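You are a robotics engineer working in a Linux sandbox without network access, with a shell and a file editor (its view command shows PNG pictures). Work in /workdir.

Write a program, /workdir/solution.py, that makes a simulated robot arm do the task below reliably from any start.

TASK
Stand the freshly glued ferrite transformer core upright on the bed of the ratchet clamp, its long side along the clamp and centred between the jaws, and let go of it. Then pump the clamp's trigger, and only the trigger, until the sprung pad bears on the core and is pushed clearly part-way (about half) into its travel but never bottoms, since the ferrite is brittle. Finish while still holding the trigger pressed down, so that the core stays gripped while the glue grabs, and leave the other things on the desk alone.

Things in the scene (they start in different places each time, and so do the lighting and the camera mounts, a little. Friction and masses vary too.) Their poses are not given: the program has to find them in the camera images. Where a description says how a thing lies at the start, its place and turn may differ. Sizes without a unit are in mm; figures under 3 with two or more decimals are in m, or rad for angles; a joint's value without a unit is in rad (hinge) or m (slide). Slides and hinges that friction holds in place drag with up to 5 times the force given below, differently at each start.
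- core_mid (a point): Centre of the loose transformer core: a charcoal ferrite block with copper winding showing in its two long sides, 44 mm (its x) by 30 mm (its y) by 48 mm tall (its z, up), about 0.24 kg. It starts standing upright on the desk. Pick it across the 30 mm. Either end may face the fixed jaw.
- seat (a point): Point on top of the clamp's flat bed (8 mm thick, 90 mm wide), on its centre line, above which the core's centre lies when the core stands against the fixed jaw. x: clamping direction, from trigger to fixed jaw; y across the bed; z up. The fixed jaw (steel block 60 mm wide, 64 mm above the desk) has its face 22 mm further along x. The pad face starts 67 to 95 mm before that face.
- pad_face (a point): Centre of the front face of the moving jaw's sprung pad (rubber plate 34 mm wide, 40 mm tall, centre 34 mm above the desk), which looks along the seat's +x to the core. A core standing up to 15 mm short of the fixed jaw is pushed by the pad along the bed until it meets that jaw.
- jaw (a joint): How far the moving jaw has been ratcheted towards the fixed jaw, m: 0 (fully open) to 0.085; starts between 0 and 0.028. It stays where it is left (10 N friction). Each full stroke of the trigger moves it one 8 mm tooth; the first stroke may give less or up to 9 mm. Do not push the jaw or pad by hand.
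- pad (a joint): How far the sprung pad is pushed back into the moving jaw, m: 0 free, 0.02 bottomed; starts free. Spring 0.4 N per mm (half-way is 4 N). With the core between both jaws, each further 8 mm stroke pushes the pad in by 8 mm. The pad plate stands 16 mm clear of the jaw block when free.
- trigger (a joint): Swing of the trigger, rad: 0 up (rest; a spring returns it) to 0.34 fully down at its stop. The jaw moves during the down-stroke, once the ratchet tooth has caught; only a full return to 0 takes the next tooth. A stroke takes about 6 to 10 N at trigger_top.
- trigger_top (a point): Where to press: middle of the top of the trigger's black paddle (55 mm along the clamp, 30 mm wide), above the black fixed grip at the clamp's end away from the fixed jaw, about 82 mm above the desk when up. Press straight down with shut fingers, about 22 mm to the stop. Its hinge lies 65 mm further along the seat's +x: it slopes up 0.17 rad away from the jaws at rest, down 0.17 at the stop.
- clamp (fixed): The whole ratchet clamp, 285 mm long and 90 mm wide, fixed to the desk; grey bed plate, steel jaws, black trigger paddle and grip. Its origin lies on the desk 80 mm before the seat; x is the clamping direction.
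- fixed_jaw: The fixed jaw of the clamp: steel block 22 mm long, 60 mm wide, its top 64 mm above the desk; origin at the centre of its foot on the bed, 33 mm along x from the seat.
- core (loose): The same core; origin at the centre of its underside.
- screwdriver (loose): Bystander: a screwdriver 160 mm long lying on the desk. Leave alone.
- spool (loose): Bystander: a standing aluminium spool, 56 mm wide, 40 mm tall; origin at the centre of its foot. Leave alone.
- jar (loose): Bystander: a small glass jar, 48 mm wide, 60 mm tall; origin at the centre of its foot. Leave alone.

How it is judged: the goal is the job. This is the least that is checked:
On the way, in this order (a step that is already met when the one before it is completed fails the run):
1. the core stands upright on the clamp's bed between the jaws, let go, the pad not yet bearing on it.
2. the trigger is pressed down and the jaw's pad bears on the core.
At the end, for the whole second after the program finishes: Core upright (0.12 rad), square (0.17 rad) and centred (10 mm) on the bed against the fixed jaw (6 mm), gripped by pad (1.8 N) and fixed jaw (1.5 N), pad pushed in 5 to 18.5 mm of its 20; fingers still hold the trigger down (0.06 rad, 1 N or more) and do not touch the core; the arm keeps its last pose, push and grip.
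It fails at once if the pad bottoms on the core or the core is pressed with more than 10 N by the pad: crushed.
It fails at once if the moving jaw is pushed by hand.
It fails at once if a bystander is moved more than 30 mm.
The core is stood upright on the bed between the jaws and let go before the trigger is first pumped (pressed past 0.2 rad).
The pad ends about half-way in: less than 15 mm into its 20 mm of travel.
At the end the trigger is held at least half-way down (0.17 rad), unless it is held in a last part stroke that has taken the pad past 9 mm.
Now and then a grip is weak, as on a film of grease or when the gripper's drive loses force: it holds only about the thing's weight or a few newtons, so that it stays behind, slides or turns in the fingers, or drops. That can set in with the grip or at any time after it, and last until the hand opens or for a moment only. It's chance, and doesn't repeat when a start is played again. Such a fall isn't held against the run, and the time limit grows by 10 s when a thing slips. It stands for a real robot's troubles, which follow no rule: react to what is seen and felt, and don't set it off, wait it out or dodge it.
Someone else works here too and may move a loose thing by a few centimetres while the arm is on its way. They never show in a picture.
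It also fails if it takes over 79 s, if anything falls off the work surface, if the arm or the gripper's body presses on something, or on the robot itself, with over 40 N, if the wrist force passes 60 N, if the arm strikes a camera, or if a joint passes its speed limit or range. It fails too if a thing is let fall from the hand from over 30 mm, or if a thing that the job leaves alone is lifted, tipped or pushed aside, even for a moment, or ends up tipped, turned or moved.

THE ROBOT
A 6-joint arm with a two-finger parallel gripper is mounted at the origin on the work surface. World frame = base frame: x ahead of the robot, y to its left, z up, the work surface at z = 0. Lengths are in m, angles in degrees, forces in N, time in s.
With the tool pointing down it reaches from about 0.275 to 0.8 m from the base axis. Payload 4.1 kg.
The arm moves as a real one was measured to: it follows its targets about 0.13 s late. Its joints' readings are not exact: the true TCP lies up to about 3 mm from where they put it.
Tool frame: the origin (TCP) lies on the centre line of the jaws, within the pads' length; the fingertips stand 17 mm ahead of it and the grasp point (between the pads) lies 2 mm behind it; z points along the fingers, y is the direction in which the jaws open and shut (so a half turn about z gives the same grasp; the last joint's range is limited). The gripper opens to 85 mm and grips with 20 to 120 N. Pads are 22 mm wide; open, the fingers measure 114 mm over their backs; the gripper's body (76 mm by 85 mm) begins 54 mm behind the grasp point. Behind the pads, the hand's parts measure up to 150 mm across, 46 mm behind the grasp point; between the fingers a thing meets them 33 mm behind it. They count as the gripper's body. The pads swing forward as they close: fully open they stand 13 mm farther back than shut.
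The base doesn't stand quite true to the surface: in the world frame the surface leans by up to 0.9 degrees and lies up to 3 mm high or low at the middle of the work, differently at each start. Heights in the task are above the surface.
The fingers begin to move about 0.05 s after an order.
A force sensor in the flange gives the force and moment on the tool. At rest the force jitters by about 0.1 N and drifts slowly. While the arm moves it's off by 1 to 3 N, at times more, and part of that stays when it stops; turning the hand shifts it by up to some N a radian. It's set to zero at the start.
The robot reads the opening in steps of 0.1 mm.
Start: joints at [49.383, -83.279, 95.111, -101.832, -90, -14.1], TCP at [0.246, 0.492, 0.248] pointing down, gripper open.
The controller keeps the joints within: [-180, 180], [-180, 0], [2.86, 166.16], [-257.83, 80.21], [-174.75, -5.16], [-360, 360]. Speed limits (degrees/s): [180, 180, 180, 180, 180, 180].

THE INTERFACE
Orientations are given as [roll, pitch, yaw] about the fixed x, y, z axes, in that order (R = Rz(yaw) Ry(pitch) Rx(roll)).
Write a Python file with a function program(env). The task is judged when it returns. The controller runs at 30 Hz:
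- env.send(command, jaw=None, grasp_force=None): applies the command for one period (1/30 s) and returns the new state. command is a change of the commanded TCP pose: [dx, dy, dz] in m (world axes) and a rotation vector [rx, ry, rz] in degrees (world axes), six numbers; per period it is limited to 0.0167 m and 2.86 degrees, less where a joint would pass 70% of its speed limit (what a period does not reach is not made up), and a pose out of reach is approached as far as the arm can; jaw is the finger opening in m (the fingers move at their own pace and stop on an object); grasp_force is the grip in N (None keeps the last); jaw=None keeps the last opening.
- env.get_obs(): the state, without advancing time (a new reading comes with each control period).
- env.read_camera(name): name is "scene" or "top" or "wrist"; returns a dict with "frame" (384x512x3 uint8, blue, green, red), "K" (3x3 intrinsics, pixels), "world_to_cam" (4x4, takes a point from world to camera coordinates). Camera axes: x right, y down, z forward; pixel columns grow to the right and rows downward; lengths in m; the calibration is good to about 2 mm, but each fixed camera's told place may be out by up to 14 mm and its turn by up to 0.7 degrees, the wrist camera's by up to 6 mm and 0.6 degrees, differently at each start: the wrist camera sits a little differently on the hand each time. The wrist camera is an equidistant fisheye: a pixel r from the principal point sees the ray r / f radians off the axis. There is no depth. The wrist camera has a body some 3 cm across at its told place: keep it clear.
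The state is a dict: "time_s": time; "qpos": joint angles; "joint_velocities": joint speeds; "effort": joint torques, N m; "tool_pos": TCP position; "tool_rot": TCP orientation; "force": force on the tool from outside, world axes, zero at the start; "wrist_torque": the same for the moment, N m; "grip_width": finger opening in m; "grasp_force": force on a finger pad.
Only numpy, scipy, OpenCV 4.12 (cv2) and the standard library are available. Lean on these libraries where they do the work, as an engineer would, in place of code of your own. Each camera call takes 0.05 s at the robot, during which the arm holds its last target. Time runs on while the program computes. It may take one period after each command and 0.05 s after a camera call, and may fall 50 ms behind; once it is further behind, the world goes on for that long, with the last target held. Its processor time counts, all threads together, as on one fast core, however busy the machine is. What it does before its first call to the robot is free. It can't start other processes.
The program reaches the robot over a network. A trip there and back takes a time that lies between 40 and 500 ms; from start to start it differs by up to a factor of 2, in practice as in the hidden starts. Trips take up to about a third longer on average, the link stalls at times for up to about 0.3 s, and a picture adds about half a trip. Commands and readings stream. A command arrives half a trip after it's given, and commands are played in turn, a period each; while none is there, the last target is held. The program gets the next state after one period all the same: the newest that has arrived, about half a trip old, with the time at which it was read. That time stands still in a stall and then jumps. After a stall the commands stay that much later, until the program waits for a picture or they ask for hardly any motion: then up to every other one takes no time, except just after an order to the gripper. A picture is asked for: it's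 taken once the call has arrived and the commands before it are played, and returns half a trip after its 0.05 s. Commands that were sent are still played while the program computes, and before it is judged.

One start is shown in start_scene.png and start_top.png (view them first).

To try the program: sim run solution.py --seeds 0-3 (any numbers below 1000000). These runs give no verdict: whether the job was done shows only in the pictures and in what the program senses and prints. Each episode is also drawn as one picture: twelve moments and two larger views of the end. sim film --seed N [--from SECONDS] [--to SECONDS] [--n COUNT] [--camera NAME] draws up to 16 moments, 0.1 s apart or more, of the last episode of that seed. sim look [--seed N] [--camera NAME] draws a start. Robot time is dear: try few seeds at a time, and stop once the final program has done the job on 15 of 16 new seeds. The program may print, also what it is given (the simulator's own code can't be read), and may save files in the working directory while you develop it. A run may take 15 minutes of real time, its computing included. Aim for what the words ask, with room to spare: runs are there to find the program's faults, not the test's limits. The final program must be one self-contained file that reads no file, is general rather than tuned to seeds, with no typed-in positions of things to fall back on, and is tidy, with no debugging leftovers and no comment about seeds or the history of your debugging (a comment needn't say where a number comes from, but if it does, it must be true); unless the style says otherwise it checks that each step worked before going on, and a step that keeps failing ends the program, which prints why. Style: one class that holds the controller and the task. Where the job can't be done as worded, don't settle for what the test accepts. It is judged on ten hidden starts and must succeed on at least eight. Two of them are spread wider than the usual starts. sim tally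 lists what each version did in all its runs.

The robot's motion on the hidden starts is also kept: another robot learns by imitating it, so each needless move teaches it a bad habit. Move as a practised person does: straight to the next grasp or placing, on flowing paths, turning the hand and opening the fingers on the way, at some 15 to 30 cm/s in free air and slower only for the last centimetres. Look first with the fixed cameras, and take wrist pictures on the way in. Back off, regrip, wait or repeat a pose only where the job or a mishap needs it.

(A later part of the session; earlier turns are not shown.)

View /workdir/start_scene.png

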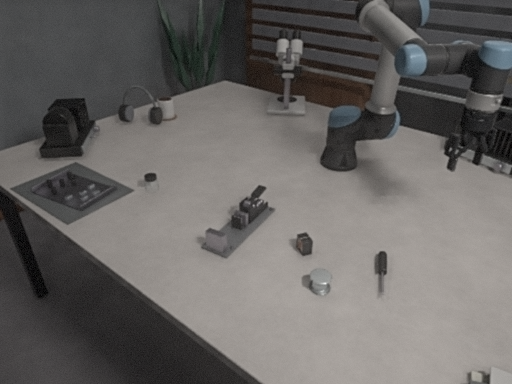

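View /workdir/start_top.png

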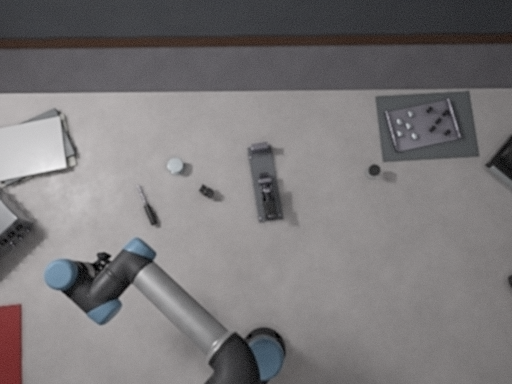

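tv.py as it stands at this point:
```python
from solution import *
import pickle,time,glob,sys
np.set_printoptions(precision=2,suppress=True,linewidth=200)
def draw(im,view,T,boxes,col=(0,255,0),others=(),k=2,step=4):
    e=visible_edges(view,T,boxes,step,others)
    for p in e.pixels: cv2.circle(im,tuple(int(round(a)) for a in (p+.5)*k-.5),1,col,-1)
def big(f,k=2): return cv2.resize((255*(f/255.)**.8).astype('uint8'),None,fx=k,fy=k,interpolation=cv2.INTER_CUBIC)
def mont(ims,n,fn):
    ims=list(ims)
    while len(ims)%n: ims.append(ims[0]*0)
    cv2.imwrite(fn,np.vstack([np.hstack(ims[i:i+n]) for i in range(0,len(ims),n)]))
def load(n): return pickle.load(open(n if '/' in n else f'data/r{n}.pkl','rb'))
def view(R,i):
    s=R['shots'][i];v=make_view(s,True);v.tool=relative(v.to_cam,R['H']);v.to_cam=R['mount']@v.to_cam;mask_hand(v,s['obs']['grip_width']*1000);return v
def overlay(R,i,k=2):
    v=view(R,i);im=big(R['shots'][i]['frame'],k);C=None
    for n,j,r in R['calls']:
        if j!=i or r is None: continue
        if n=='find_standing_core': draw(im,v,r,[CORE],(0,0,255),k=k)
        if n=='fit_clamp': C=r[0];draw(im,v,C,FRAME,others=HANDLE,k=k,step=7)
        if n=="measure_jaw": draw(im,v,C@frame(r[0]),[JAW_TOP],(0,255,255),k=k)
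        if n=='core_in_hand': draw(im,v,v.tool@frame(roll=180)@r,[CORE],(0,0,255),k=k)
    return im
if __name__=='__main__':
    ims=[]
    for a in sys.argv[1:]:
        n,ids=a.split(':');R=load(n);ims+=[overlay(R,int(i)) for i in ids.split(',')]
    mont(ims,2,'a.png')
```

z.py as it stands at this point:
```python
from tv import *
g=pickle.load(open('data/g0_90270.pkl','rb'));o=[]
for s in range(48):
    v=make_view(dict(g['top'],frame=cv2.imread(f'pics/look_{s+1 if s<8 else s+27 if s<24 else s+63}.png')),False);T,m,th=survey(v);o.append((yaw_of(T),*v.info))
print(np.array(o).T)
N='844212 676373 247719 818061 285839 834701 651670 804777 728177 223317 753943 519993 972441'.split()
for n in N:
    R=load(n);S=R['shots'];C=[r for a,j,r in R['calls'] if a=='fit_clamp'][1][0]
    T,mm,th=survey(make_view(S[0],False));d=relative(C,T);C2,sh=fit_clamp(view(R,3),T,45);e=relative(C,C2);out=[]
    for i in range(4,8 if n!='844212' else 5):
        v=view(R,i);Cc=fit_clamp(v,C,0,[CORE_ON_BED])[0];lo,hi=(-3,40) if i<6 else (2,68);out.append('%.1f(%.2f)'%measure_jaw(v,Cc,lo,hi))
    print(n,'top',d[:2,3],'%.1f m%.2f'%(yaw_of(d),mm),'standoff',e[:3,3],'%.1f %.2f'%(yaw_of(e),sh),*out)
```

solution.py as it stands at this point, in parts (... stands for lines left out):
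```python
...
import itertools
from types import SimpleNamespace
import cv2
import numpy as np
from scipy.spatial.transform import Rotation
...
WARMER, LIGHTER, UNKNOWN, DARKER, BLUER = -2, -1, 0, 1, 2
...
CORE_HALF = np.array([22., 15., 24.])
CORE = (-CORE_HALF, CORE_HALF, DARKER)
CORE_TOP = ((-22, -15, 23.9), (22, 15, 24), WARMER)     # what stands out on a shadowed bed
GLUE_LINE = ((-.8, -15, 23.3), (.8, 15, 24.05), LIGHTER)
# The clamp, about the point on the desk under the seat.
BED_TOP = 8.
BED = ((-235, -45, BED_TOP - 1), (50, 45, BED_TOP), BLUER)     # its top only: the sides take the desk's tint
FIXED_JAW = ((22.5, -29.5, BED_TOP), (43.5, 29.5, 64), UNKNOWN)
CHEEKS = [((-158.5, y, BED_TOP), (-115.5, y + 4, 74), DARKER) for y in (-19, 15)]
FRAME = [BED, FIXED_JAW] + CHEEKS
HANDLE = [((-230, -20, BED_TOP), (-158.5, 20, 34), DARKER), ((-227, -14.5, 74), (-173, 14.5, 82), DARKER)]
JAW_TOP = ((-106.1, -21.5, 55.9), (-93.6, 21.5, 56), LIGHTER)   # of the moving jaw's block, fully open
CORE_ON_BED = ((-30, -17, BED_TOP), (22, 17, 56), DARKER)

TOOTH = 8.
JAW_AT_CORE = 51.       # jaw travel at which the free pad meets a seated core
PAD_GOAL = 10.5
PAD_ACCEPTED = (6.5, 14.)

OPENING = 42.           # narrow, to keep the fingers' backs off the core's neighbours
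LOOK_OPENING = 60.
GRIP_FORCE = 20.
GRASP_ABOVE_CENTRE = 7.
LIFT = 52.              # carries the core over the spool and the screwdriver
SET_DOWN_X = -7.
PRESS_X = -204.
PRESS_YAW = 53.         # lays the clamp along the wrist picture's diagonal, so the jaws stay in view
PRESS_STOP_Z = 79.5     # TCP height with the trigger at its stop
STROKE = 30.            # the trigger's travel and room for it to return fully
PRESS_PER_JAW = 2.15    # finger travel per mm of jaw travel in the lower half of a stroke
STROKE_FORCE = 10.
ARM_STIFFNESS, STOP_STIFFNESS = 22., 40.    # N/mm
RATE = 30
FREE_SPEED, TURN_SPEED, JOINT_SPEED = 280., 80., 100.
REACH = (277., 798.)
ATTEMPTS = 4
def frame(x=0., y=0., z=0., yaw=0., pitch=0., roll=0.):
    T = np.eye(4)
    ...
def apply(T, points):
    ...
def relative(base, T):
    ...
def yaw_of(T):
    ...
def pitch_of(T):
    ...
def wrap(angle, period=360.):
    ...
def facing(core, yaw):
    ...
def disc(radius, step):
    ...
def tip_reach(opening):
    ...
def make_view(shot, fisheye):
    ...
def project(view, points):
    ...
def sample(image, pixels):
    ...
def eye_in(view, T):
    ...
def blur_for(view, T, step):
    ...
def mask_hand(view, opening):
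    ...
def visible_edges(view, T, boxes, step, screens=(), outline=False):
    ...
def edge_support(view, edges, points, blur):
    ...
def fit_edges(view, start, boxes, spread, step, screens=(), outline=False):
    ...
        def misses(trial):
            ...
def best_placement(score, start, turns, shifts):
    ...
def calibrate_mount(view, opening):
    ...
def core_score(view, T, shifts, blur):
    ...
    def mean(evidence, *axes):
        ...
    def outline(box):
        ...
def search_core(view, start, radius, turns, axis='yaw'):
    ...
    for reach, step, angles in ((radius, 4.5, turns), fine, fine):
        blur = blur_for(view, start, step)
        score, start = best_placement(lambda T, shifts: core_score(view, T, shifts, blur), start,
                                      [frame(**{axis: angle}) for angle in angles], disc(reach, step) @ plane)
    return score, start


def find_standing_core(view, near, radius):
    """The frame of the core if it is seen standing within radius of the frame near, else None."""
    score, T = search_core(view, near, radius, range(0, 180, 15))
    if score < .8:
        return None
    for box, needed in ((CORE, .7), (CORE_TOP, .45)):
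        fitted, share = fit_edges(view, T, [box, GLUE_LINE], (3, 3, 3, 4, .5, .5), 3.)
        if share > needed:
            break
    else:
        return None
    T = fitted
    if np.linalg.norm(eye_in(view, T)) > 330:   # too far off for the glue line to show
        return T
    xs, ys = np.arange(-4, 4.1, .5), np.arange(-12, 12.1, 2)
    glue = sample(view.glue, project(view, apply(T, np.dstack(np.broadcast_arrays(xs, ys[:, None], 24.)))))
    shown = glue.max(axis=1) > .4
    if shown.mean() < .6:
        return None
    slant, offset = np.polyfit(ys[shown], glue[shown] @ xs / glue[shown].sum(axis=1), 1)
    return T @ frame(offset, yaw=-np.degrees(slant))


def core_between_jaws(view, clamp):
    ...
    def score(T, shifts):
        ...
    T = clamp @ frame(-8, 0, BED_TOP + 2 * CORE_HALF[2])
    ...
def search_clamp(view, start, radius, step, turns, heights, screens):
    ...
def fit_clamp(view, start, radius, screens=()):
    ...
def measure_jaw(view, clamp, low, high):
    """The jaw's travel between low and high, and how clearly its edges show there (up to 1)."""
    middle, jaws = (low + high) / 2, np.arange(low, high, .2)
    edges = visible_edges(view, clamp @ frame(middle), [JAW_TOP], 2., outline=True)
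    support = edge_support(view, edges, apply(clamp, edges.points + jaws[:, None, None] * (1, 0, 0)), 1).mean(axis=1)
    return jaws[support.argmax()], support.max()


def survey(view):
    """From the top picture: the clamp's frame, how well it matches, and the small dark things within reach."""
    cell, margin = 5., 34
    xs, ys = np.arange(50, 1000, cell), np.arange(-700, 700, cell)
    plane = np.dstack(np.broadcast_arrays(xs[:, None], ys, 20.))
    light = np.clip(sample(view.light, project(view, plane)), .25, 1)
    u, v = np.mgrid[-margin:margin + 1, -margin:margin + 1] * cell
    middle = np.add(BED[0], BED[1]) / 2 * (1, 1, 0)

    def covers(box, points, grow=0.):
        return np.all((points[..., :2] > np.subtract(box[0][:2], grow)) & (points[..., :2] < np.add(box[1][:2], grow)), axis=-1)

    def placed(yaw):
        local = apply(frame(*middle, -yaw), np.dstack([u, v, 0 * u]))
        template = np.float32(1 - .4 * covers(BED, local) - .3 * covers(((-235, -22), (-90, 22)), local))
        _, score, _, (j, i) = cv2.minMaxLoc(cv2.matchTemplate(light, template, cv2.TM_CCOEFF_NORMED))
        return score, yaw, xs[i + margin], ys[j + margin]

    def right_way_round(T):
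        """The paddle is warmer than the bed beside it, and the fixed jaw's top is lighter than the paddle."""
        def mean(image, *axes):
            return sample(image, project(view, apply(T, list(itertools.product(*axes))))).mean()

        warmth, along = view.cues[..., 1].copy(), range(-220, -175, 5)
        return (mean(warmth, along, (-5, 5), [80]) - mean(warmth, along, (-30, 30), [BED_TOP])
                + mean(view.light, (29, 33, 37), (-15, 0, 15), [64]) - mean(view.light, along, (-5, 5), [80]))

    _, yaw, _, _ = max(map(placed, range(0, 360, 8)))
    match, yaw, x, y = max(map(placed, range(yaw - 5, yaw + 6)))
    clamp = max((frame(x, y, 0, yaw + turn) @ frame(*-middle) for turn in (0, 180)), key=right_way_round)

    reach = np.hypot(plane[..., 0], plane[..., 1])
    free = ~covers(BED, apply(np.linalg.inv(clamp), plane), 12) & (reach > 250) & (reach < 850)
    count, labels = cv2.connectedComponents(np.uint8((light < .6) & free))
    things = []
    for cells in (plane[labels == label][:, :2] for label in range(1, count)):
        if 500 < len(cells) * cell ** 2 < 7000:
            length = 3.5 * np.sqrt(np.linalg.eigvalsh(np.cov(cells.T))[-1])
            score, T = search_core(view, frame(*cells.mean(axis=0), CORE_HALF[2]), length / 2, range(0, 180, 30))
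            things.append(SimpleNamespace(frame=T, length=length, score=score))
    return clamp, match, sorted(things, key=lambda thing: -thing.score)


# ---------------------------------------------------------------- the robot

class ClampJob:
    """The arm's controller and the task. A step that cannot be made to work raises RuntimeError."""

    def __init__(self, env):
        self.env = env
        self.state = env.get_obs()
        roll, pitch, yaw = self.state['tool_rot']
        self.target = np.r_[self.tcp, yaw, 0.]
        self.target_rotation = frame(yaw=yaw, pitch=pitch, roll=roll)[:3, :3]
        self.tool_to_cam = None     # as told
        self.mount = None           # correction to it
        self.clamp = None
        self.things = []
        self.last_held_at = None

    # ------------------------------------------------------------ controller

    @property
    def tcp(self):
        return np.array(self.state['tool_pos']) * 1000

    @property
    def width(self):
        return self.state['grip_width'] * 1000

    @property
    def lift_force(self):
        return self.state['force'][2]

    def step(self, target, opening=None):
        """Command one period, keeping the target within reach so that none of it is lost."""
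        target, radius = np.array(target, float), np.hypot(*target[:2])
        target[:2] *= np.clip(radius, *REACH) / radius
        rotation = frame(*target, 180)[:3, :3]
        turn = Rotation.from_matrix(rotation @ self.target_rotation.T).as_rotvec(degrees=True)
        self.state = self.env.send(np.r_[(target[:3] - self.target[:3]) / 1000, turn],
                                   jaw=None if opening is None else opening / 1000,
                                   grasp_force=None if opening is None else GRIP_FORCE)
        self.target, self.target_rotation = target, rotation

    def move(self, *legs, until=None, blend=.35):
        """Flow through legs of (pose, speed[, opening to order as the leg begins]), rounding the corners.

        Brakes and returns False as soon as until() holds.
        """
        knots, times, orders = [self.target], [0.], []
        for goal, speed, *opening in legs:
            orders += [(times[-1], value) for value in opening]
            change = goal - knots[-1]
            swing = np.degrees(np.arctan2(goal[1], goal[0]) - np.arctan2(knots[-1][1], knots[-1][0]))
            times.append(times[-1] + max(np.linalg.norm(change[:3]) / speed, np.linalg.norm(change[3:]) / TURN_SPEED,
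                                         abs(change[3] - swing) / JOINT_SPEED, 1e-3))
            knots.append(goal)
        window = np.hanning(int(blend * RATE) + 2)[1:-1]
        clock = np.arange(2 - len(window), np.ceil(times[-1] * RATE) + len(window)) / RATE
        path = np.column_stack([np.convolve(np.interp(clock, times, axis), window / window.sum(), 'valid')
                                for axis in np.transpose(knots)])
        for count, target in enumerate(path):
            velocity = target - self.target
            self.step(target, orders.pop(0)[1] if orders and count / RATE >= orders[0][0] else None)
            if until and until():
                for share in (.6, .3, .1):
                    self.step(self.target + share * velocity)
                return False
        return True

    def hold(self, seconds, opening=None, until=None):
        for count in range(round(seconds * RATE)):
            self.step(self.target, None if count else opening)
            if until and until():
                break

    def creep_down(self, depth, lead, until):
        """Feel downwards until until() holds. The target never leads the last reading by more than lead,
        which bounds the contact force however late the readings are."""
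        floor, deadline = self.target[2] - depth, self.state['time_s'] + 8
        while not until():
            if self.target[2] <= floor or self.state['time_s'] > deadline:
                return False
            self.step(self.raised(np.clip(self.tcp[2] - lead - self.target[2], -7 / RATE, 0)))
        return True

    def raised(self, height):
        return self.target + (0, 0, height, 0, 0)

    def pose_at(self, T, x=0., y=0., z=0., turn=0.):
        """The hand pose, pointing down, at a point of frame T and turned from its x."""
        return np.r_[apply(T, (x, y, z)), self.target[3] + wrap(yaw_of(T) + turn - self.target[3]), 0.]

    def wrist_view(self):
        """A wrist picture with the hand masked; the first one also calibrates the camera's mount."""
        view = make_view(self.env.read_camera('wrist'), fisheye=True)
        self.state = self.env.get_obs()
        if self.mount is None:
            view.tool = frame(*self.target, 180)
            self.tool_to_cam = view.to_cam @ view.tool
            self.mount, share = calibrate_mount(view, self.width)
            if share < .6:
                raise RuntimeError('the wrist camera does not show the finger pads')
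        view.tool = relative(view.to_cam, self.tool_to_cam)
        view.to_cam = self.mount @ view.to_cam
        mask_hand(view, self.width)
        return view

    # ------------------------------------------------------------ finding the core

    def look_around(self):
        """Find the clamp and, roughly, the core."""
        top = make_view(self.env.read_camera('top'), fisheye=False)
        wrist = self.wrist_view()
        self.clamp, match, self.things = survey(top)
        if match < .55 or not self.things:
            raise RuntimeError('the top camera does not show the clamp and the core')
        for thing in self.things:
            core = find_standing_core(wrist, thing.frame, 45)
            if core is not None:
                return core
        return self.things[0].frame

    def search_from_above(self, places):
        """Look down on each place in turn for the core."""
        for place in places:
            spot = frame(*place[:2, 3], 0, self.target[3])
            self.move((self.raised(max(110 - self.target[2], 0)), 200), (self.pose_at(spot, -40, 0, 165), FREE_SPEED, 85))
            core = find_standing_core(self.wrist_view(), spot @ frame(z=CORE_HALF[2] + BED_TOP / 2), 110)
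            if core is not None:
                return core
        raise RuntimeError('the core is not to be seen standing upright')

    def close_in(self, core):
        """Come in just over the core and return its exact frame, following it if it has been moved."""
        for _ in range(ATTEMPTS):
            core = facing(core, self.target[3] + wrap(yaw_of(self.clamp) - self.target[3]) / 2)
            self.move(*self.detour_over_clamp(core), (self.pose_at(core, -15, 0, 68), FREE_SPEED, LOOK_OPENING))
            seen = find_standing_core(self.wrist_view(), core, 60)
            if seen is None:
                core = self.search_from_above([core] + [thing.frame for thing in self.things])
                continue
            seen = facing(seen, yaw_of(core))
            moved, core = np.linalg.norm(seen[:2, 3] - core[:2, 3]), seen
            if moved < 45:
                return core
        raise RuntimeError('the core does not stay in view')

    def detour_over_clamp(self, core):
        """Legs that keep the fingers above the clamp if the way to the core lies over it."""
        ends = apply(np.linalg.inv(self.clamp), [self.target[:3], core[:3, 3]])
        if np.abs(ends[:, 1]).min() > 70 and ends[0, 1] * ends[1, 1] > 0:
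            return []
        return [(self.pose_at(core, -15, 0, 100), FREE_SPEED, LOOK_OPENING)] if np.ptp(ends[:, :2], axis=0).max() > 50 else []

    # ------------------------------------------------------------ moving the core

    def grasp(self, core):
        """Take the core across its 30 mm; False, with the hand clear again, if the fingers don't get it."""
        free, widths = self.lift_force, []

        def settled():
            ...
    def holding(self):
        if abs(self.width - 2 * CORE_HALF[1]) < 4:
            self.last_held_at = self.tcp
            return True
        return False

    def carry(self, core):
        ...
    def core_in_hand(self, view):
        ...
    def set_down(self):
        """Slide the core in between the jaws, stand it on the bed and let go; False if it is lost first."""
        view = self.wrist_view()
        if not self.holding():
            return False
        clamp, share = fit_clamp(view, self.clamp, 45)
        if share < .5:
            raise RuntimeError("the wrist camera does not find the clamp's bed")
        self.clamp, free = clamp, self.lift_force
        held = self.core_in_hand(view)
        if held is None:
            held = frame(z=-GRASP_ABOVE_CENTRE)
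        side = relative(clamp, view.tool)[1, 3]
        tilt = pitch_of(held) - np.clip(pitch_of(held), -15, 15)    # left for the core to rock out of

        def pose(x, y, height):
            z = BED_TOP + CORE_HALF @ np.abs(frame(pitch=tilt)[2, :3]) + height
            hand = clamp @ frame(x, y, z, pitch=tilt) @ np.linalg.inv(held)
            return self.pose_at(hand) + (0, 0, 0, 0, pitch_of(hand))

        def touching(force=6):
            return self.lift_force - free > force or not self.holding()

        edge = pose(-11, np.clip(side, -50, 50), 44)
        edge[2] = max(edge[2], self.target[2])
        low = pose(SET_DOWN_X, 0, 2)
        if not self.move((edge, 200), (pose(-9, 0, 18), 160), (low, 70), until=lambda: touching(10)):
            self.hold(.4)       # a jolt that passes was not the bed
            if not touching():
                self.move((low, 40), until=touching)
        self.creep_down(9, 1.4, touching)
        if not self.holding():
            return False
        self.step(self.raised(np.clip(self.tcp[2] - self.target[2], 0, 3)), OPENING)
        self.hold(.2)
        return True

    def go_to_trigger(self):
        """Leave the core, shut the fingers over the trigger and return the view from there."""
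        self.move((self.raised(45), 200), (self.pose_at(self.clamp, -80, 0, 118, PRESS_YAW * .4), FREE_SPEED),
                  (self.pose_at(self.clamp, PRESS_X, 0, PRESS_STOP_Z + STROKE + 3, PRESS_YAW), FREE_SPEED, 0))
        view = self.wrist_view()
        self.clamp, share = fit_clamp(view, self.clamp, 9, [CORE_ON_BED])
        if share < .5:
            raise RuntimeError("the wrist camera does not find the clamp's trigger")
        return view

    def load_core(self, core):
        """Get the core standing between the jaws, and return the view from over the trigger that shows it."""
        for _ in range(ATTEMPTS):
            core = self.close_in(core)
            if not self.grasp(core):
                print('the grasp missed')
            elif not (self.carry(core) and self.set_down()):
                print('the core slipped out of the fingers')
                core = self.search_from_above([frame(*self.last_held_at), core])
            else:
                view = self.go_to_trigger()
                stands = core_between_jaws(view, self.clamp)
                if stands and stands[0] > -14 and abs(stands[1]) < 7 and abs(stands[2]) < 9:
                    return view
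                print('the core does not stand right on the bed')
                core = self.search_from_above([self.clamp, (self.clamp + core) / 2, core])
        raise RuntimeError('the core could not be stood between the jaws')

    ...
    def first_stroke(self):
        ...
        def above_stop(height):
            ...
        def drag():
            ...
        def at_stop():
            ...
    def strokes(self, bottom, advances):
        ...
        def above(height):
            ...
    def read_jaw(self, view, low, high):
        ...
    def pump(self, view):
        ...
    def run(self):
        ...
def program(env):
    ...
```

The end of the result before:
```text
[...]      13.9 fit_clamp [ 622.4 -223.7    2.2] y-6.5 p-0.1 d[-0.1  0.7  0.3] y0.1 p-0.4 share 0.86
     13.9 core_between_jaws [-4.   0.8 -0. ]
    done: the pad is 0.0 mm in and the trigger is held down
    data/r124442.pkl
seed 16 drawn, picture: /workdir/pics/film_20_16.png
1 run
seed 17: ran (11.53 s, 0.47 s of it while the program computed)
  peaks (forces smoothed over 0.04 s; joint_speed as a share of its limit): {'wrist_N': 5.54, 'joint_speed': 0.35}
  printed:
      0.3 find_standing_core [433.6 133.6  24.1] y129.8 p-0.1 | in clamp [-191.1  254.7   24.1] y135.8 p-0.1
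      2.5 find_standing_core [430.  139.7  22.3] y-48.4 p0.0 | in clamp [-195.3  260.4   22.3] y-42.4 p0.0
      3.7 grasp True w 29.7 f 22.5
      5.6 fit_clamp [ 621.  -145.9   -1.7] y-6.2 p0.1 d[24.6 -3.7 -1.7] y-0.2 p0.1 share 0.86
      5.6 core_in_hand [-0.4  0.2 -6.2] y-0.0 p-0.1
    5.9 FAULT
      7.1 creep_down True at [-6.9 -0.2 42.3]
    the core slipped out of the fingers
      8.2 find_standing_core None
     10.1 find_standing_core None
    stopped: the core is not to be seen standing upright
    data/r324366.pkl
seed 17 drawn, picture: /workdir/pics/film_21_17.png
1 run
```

```bash
cd /workdir; python3 tv.py 324366:3,4,5 366081:3; sim film --seed 17 --from 5.7 --to 7.3 --n 12 --camera wrist
```

View /workdir/a.png

```text
picture: /workdir/pics/part_0_17.png
```

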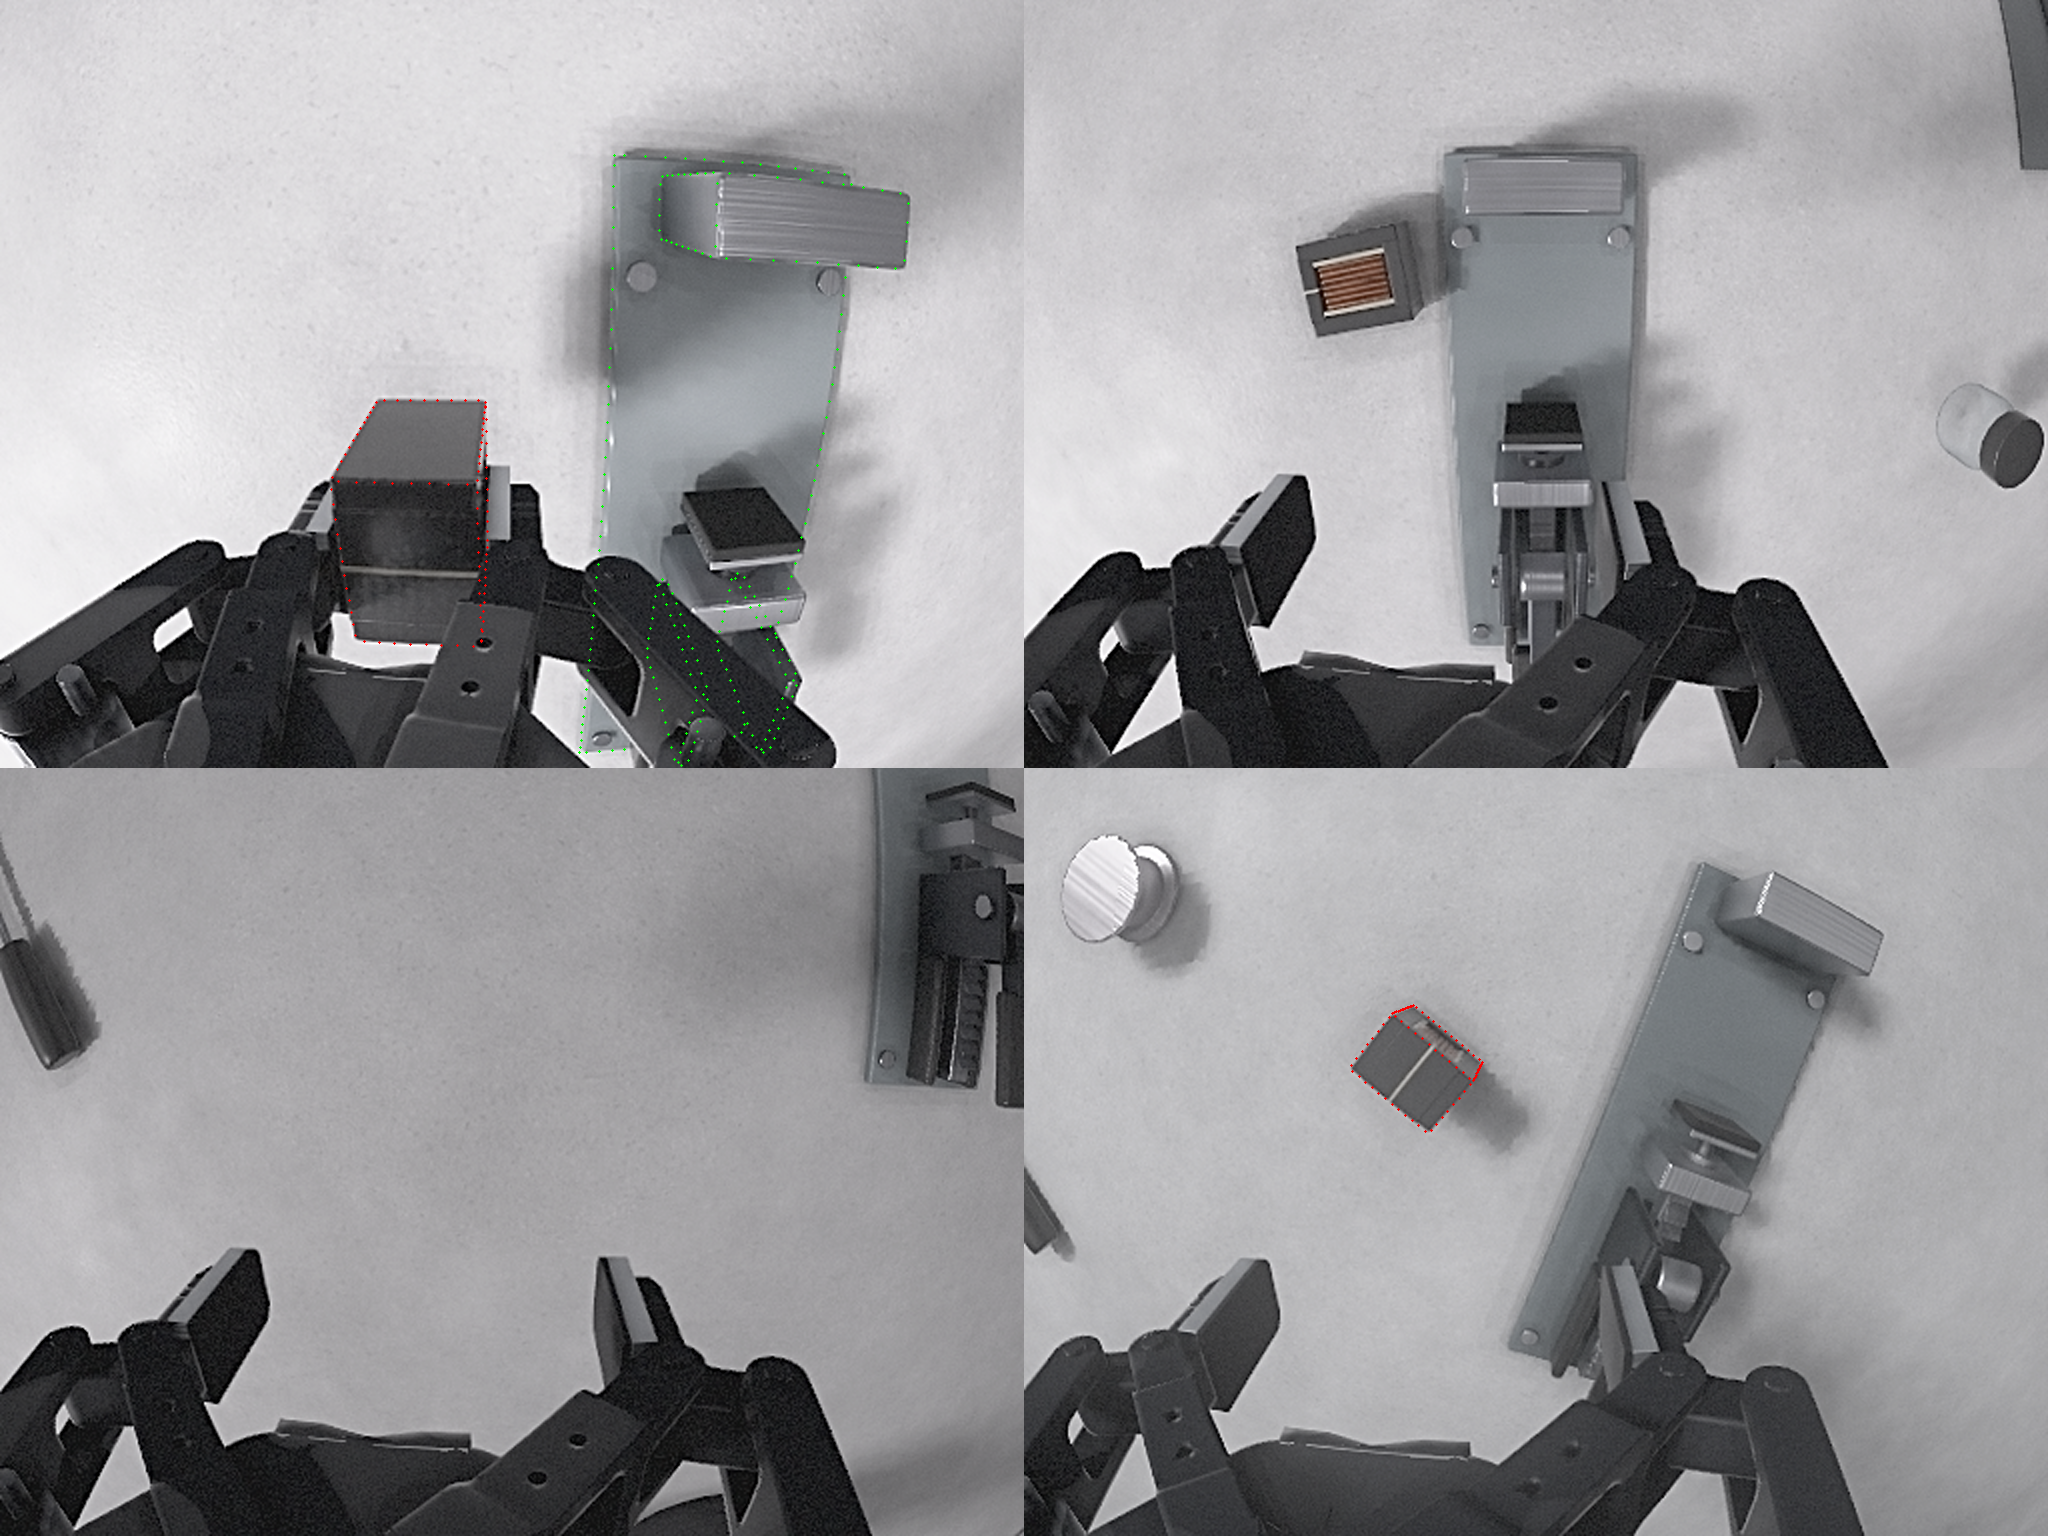

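```bash
cd /workdir; python3 - <<'E'
s=open('solution.py').read()
def rep(a,b):
    global s
    assert s.count(a)==1,(s.count(a),a); s=s.replace(a,b)
def between(a,b,new):
    global s
    i=s.index(a);j=s.index(b,i);s=s[:i]+new+s[j:]
between("    def detour_over_clamp","    # ------------------------------------------------------------ moving the core","")
rep("*self.detour_over_clamp(core), ","")
rep("""            if core is not None:
                return core
        return self.things[0].frame
""","""            if core is not None:
                # The top camera's error is much the same at the clamp as at the core.
                error = min((core[:2, 3] - other.frame[:2, 3] for other in self.things), key=np.linalg.norm)
                if np.linalg.norm(error) < 40:
                    self.clamp = frame(*error) @ self.clamp
                return core
        return self.things[0].frame
""")
rep('''"""Look down on each place in turn for the core."""''','''"""Look down on each (x, y) in turn for the core."""''')
rep("spot = frame(*place[:2, 3], 0, self.target[3])","spot = frame(*place, 0, self.target[3])")
rep("self.search_from_above([core] + [thing.frame for thing in self.things])","self.search_from_above([core[:2, 3]] + [thing.frame[:2, 3] for thing in self.things])")
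rep("self.search_from_above([frame(*self.last_held_at), core])","self.search_from_above([self.last_held_at, core[:2, 3]])")
rep("self.last_held_at = self.tcp\n","self.last_held_at = self.tcp[:2]\n")
rep("self.search_from_above([self.clamp, (self.clamp + core) / 2, core])","self.search_from_above(np.linspace(self.clamp[:2, 3], core[:2, 3], 3))")
rep("""        if not self.move((edge, 200), (pose(-9, 0, 18), 160), (low, 70), until=lambda: touching(10)):
""","""        arrived = self.move((edge, 200), (pose(-11, 0, 18), 160), (low, 70), until=lambda: touching(10))
        if not arrived and self.holding():
""")
rep("JAW_TOP = ((-106.1, -21.5, 55.9), (-93.6, 21.5, 56), LIGHTER)   # of the moving jaw's block, fully open\n","""# The tops of the moving jaw's block and of the pad's steel back and rubber face, with the jaw fully open.
JAW_TOP = ((-106.1, -21.5, 55.9), (-93.6, 21.5, 56), LIGHTER)
PAD_TOPS = [((-80, -17, 53.9), (-76.5, 17, 54), LIGHTER), ((-76.5, -17, 53.9), (-73, 17, 54), DARKER)]
""")
rep("""    edges = visible_edges(view, clamp @ frame(middle), [JAW_TOP], 2., outline=True)
""","""    pad_is_free = high < JAW_AT_CORE - 10
    edges = visible_edges(view, clamp @ frame(middle), [JAW_TOP] + PAD_TOPS * int(pad_is_free), 2., outline=True)
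""")
open('solution.py','w').write(s)
E
cat > z.py <<'E'
from tv import *
for n in sorted(glob.glob('data/r*.pkl')):
    R=load(n);S=R['shots'];tags=[s['tag'] for s in S]
    if 'go_to_trigger' not in tags: continue
    i=tags.index('go_to_trigger');C=[r for a,j,r in R['calls'] if a=='fit_clamp' and j==i][0][0]
    T,mm,th=survey(make_view(S[0],False));c=[r for a,j,r in R['calls'] if a=='find_standing_core' and r is not None][0]
    e=min((c[:2,3]-t.frame[:2,3] for t in th),key=np.linalg.norm);v=view(R,i)
    print(n,(T-C)[:2,3],(T-C)[:2,3]+e,np.array(measure_jaw(v,C,-3,32)),np.array(measure_jaw(v,C,-3,52)))
E
OMP_NUM_THREADS=1 python3 z.py
cat > fault.py <<'E'

# ---- injected faults: first grasp high and pitched; first set-down off centre; a short stroke
_c = dict(g=0, s=0, k=0)
_pose_at = ClampJob.pose_at
def _fpose(self, T, x=0., y=0., z=0., turn=0.):
    who = _sys._getframe(1).f_code.co_name
    p = _pose_at(self, T, x, y, z, turn)
    if who == 'grasp' and _c['g'] == 0 and z == GRASP_ABOVE_CENTRE: _c['g'] = 1; return p + (3, 0, 15, 0, 22)
    if who == 'pose' and _c['s'] < 3: _c['s'] += 1; return p + np.r_[self.clamp[:3, 1] * 13, 0, 0]
    return p
ClampJob.pose_at = _fpose
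_strokes = ClampJob.strokes
def _fstrokes(self, bottom, adv):
    _c['k'] += 1; _strokes(self, bottom + (0, 0, 5 * (_c['k'] == 1), 0, 0), adv)
ClampJob.strokes = _fstrokes
E
cat solution.py devtail.py fault.py > devf.py;  sim run devf.py --seeds 1 | cut -c1-170
```

```text
data/r104708.pkl [-4.24  8.1 ] [-4.45  4.46] [12.4   0.47] [12.8   0.43]
data/r124442.pkl [-15.61 -22.62] [-0.83 -8.03] [26.2   0.47] [26.4   0.51]
data/r223317.pkl [-12.82   3.28] [-5.6  -1.94] [5.8  0.55] [5.8  0.49]
data/r247719.pkl [ -4.76 -23.46] [-15.94  14.89] [-0.6   0.56] [-0.6   0.49]
data/r285839.pkl [-4.95 -8.65] [-3.34 -1.06] [15.2   0.58] [15.2   0.55]
data/r366081.pkl [-7.31 -2.72] [-4.61 -5.97] [8.8  0.54] [8.8  0.51]
data/r519993.pkl [-4.21 -0.11] [-7.42 -7.33] [18.2   0.53] [18.4   0.51]
data/r651670.pkl [  2.38 -15.82] [  3.04 -13.43] [5.4  0.52] [5.2  0.46]
data/r676373.pkl [ 4.03 -5.86] [ -4.52 -11.97] [9.   0.51] [9.2  0.42]
data/r728177.pkl [ 7.33 -2.24] [-7.08  0.37] [7.6  0.51] [7.6  0.47]
data/r753943.pkl [-23.07  -8.17] [-0.7  -3.67] [26.6   0.48] [26.6   0.41]
data/r804777.pkl [ -4.6  -19.44] [-4.46 -7.64] [24.8   0.51] [24.8   0.52]
data/r818061.pkl [-16.14  -9.08] [-6.48 -7.71] [19.    0.53] [19.    0.44]
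data/r834701.pkl [ -1.19 -16.9 ] [ 1.87 -9.17] [17.    0.53] [16.8   0.46]
data/r844212.pkl [-24.18   9.85] [-10.11  -6.24] [21.    0.54] [21.2   0.53]
data/r972441.pkl [13.93  1.63] [ -3.37 -10.41] [6.6  0.55] [6.6  0.51]
seed 1: stopped at 13.63 s: the force at the wrist passed 60 N (13.63 s, 0.59 s of it while the program computed)
  peaks (forces smoothed over 0.04 s; joint_speed as a share of its limit): {'wrist_N': 62.41, 'joint_speed': 0.48}
  printed:
      0.3 find_standing_core [478.5 161.5  22.9] y44.7 p0.1 | in clamp [-134.   119.3   22.9] y23.7 p0.1
      2.5 find_standing_core [475.1 159.6  21. ] y45.6 p0.5 | in clamp [-145.1  138.1   21. ] y24.6 p0.5
      3.6 grasp True w 29.6 f 22.5
      4.9 fit_clamp [672.1  87.3  -4.3] y21.1 p0.6 d[12.9  0.  -4.3] y0.1 p0.6 share 0.86
      4.9 core_in_hand [  4.5   0.5 -20.7] y0.2 p-21.6
      6.7 creep_down True at [-6.  12.7 55.4]
      8.4 fit_clamp [670.5  88.3  -4.2] y21.4 p0.6 d[-1.1  1.6  0.1] y0.3 p0.0 share 0.80
      8.4 core_between_jaws [-1.2 12.8  0. ]
    the core does not stand right on the bed
      9.6 find_standing_core [664.5  98.   28.3] y-158.9 p-0.0 | in clamp [-2.4 11.5 32.4] y179.7 p0.6
     10.8 find_standing_core [665.7  97.9  30.9] y21.1 p0.1 | in clamp [-1.3 11.  35.1] y-0.2 p-0.5
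     12.0 grasp True w 29.7 f 23.6
     12.9 fit_clamp [671.1  87.2  -5.3] y21.2 p0.7 d[ 0.2 -1.2 -1.1] y-0.2 p0.1 share 0.92
     12.9 core_in_hand [-28.9   0.1 -16.6] y-0.1 p44.6
    data/r844212.pkl
seed 1 drawn, picture: /workdir/pics/film_22_1.png
1 run
```

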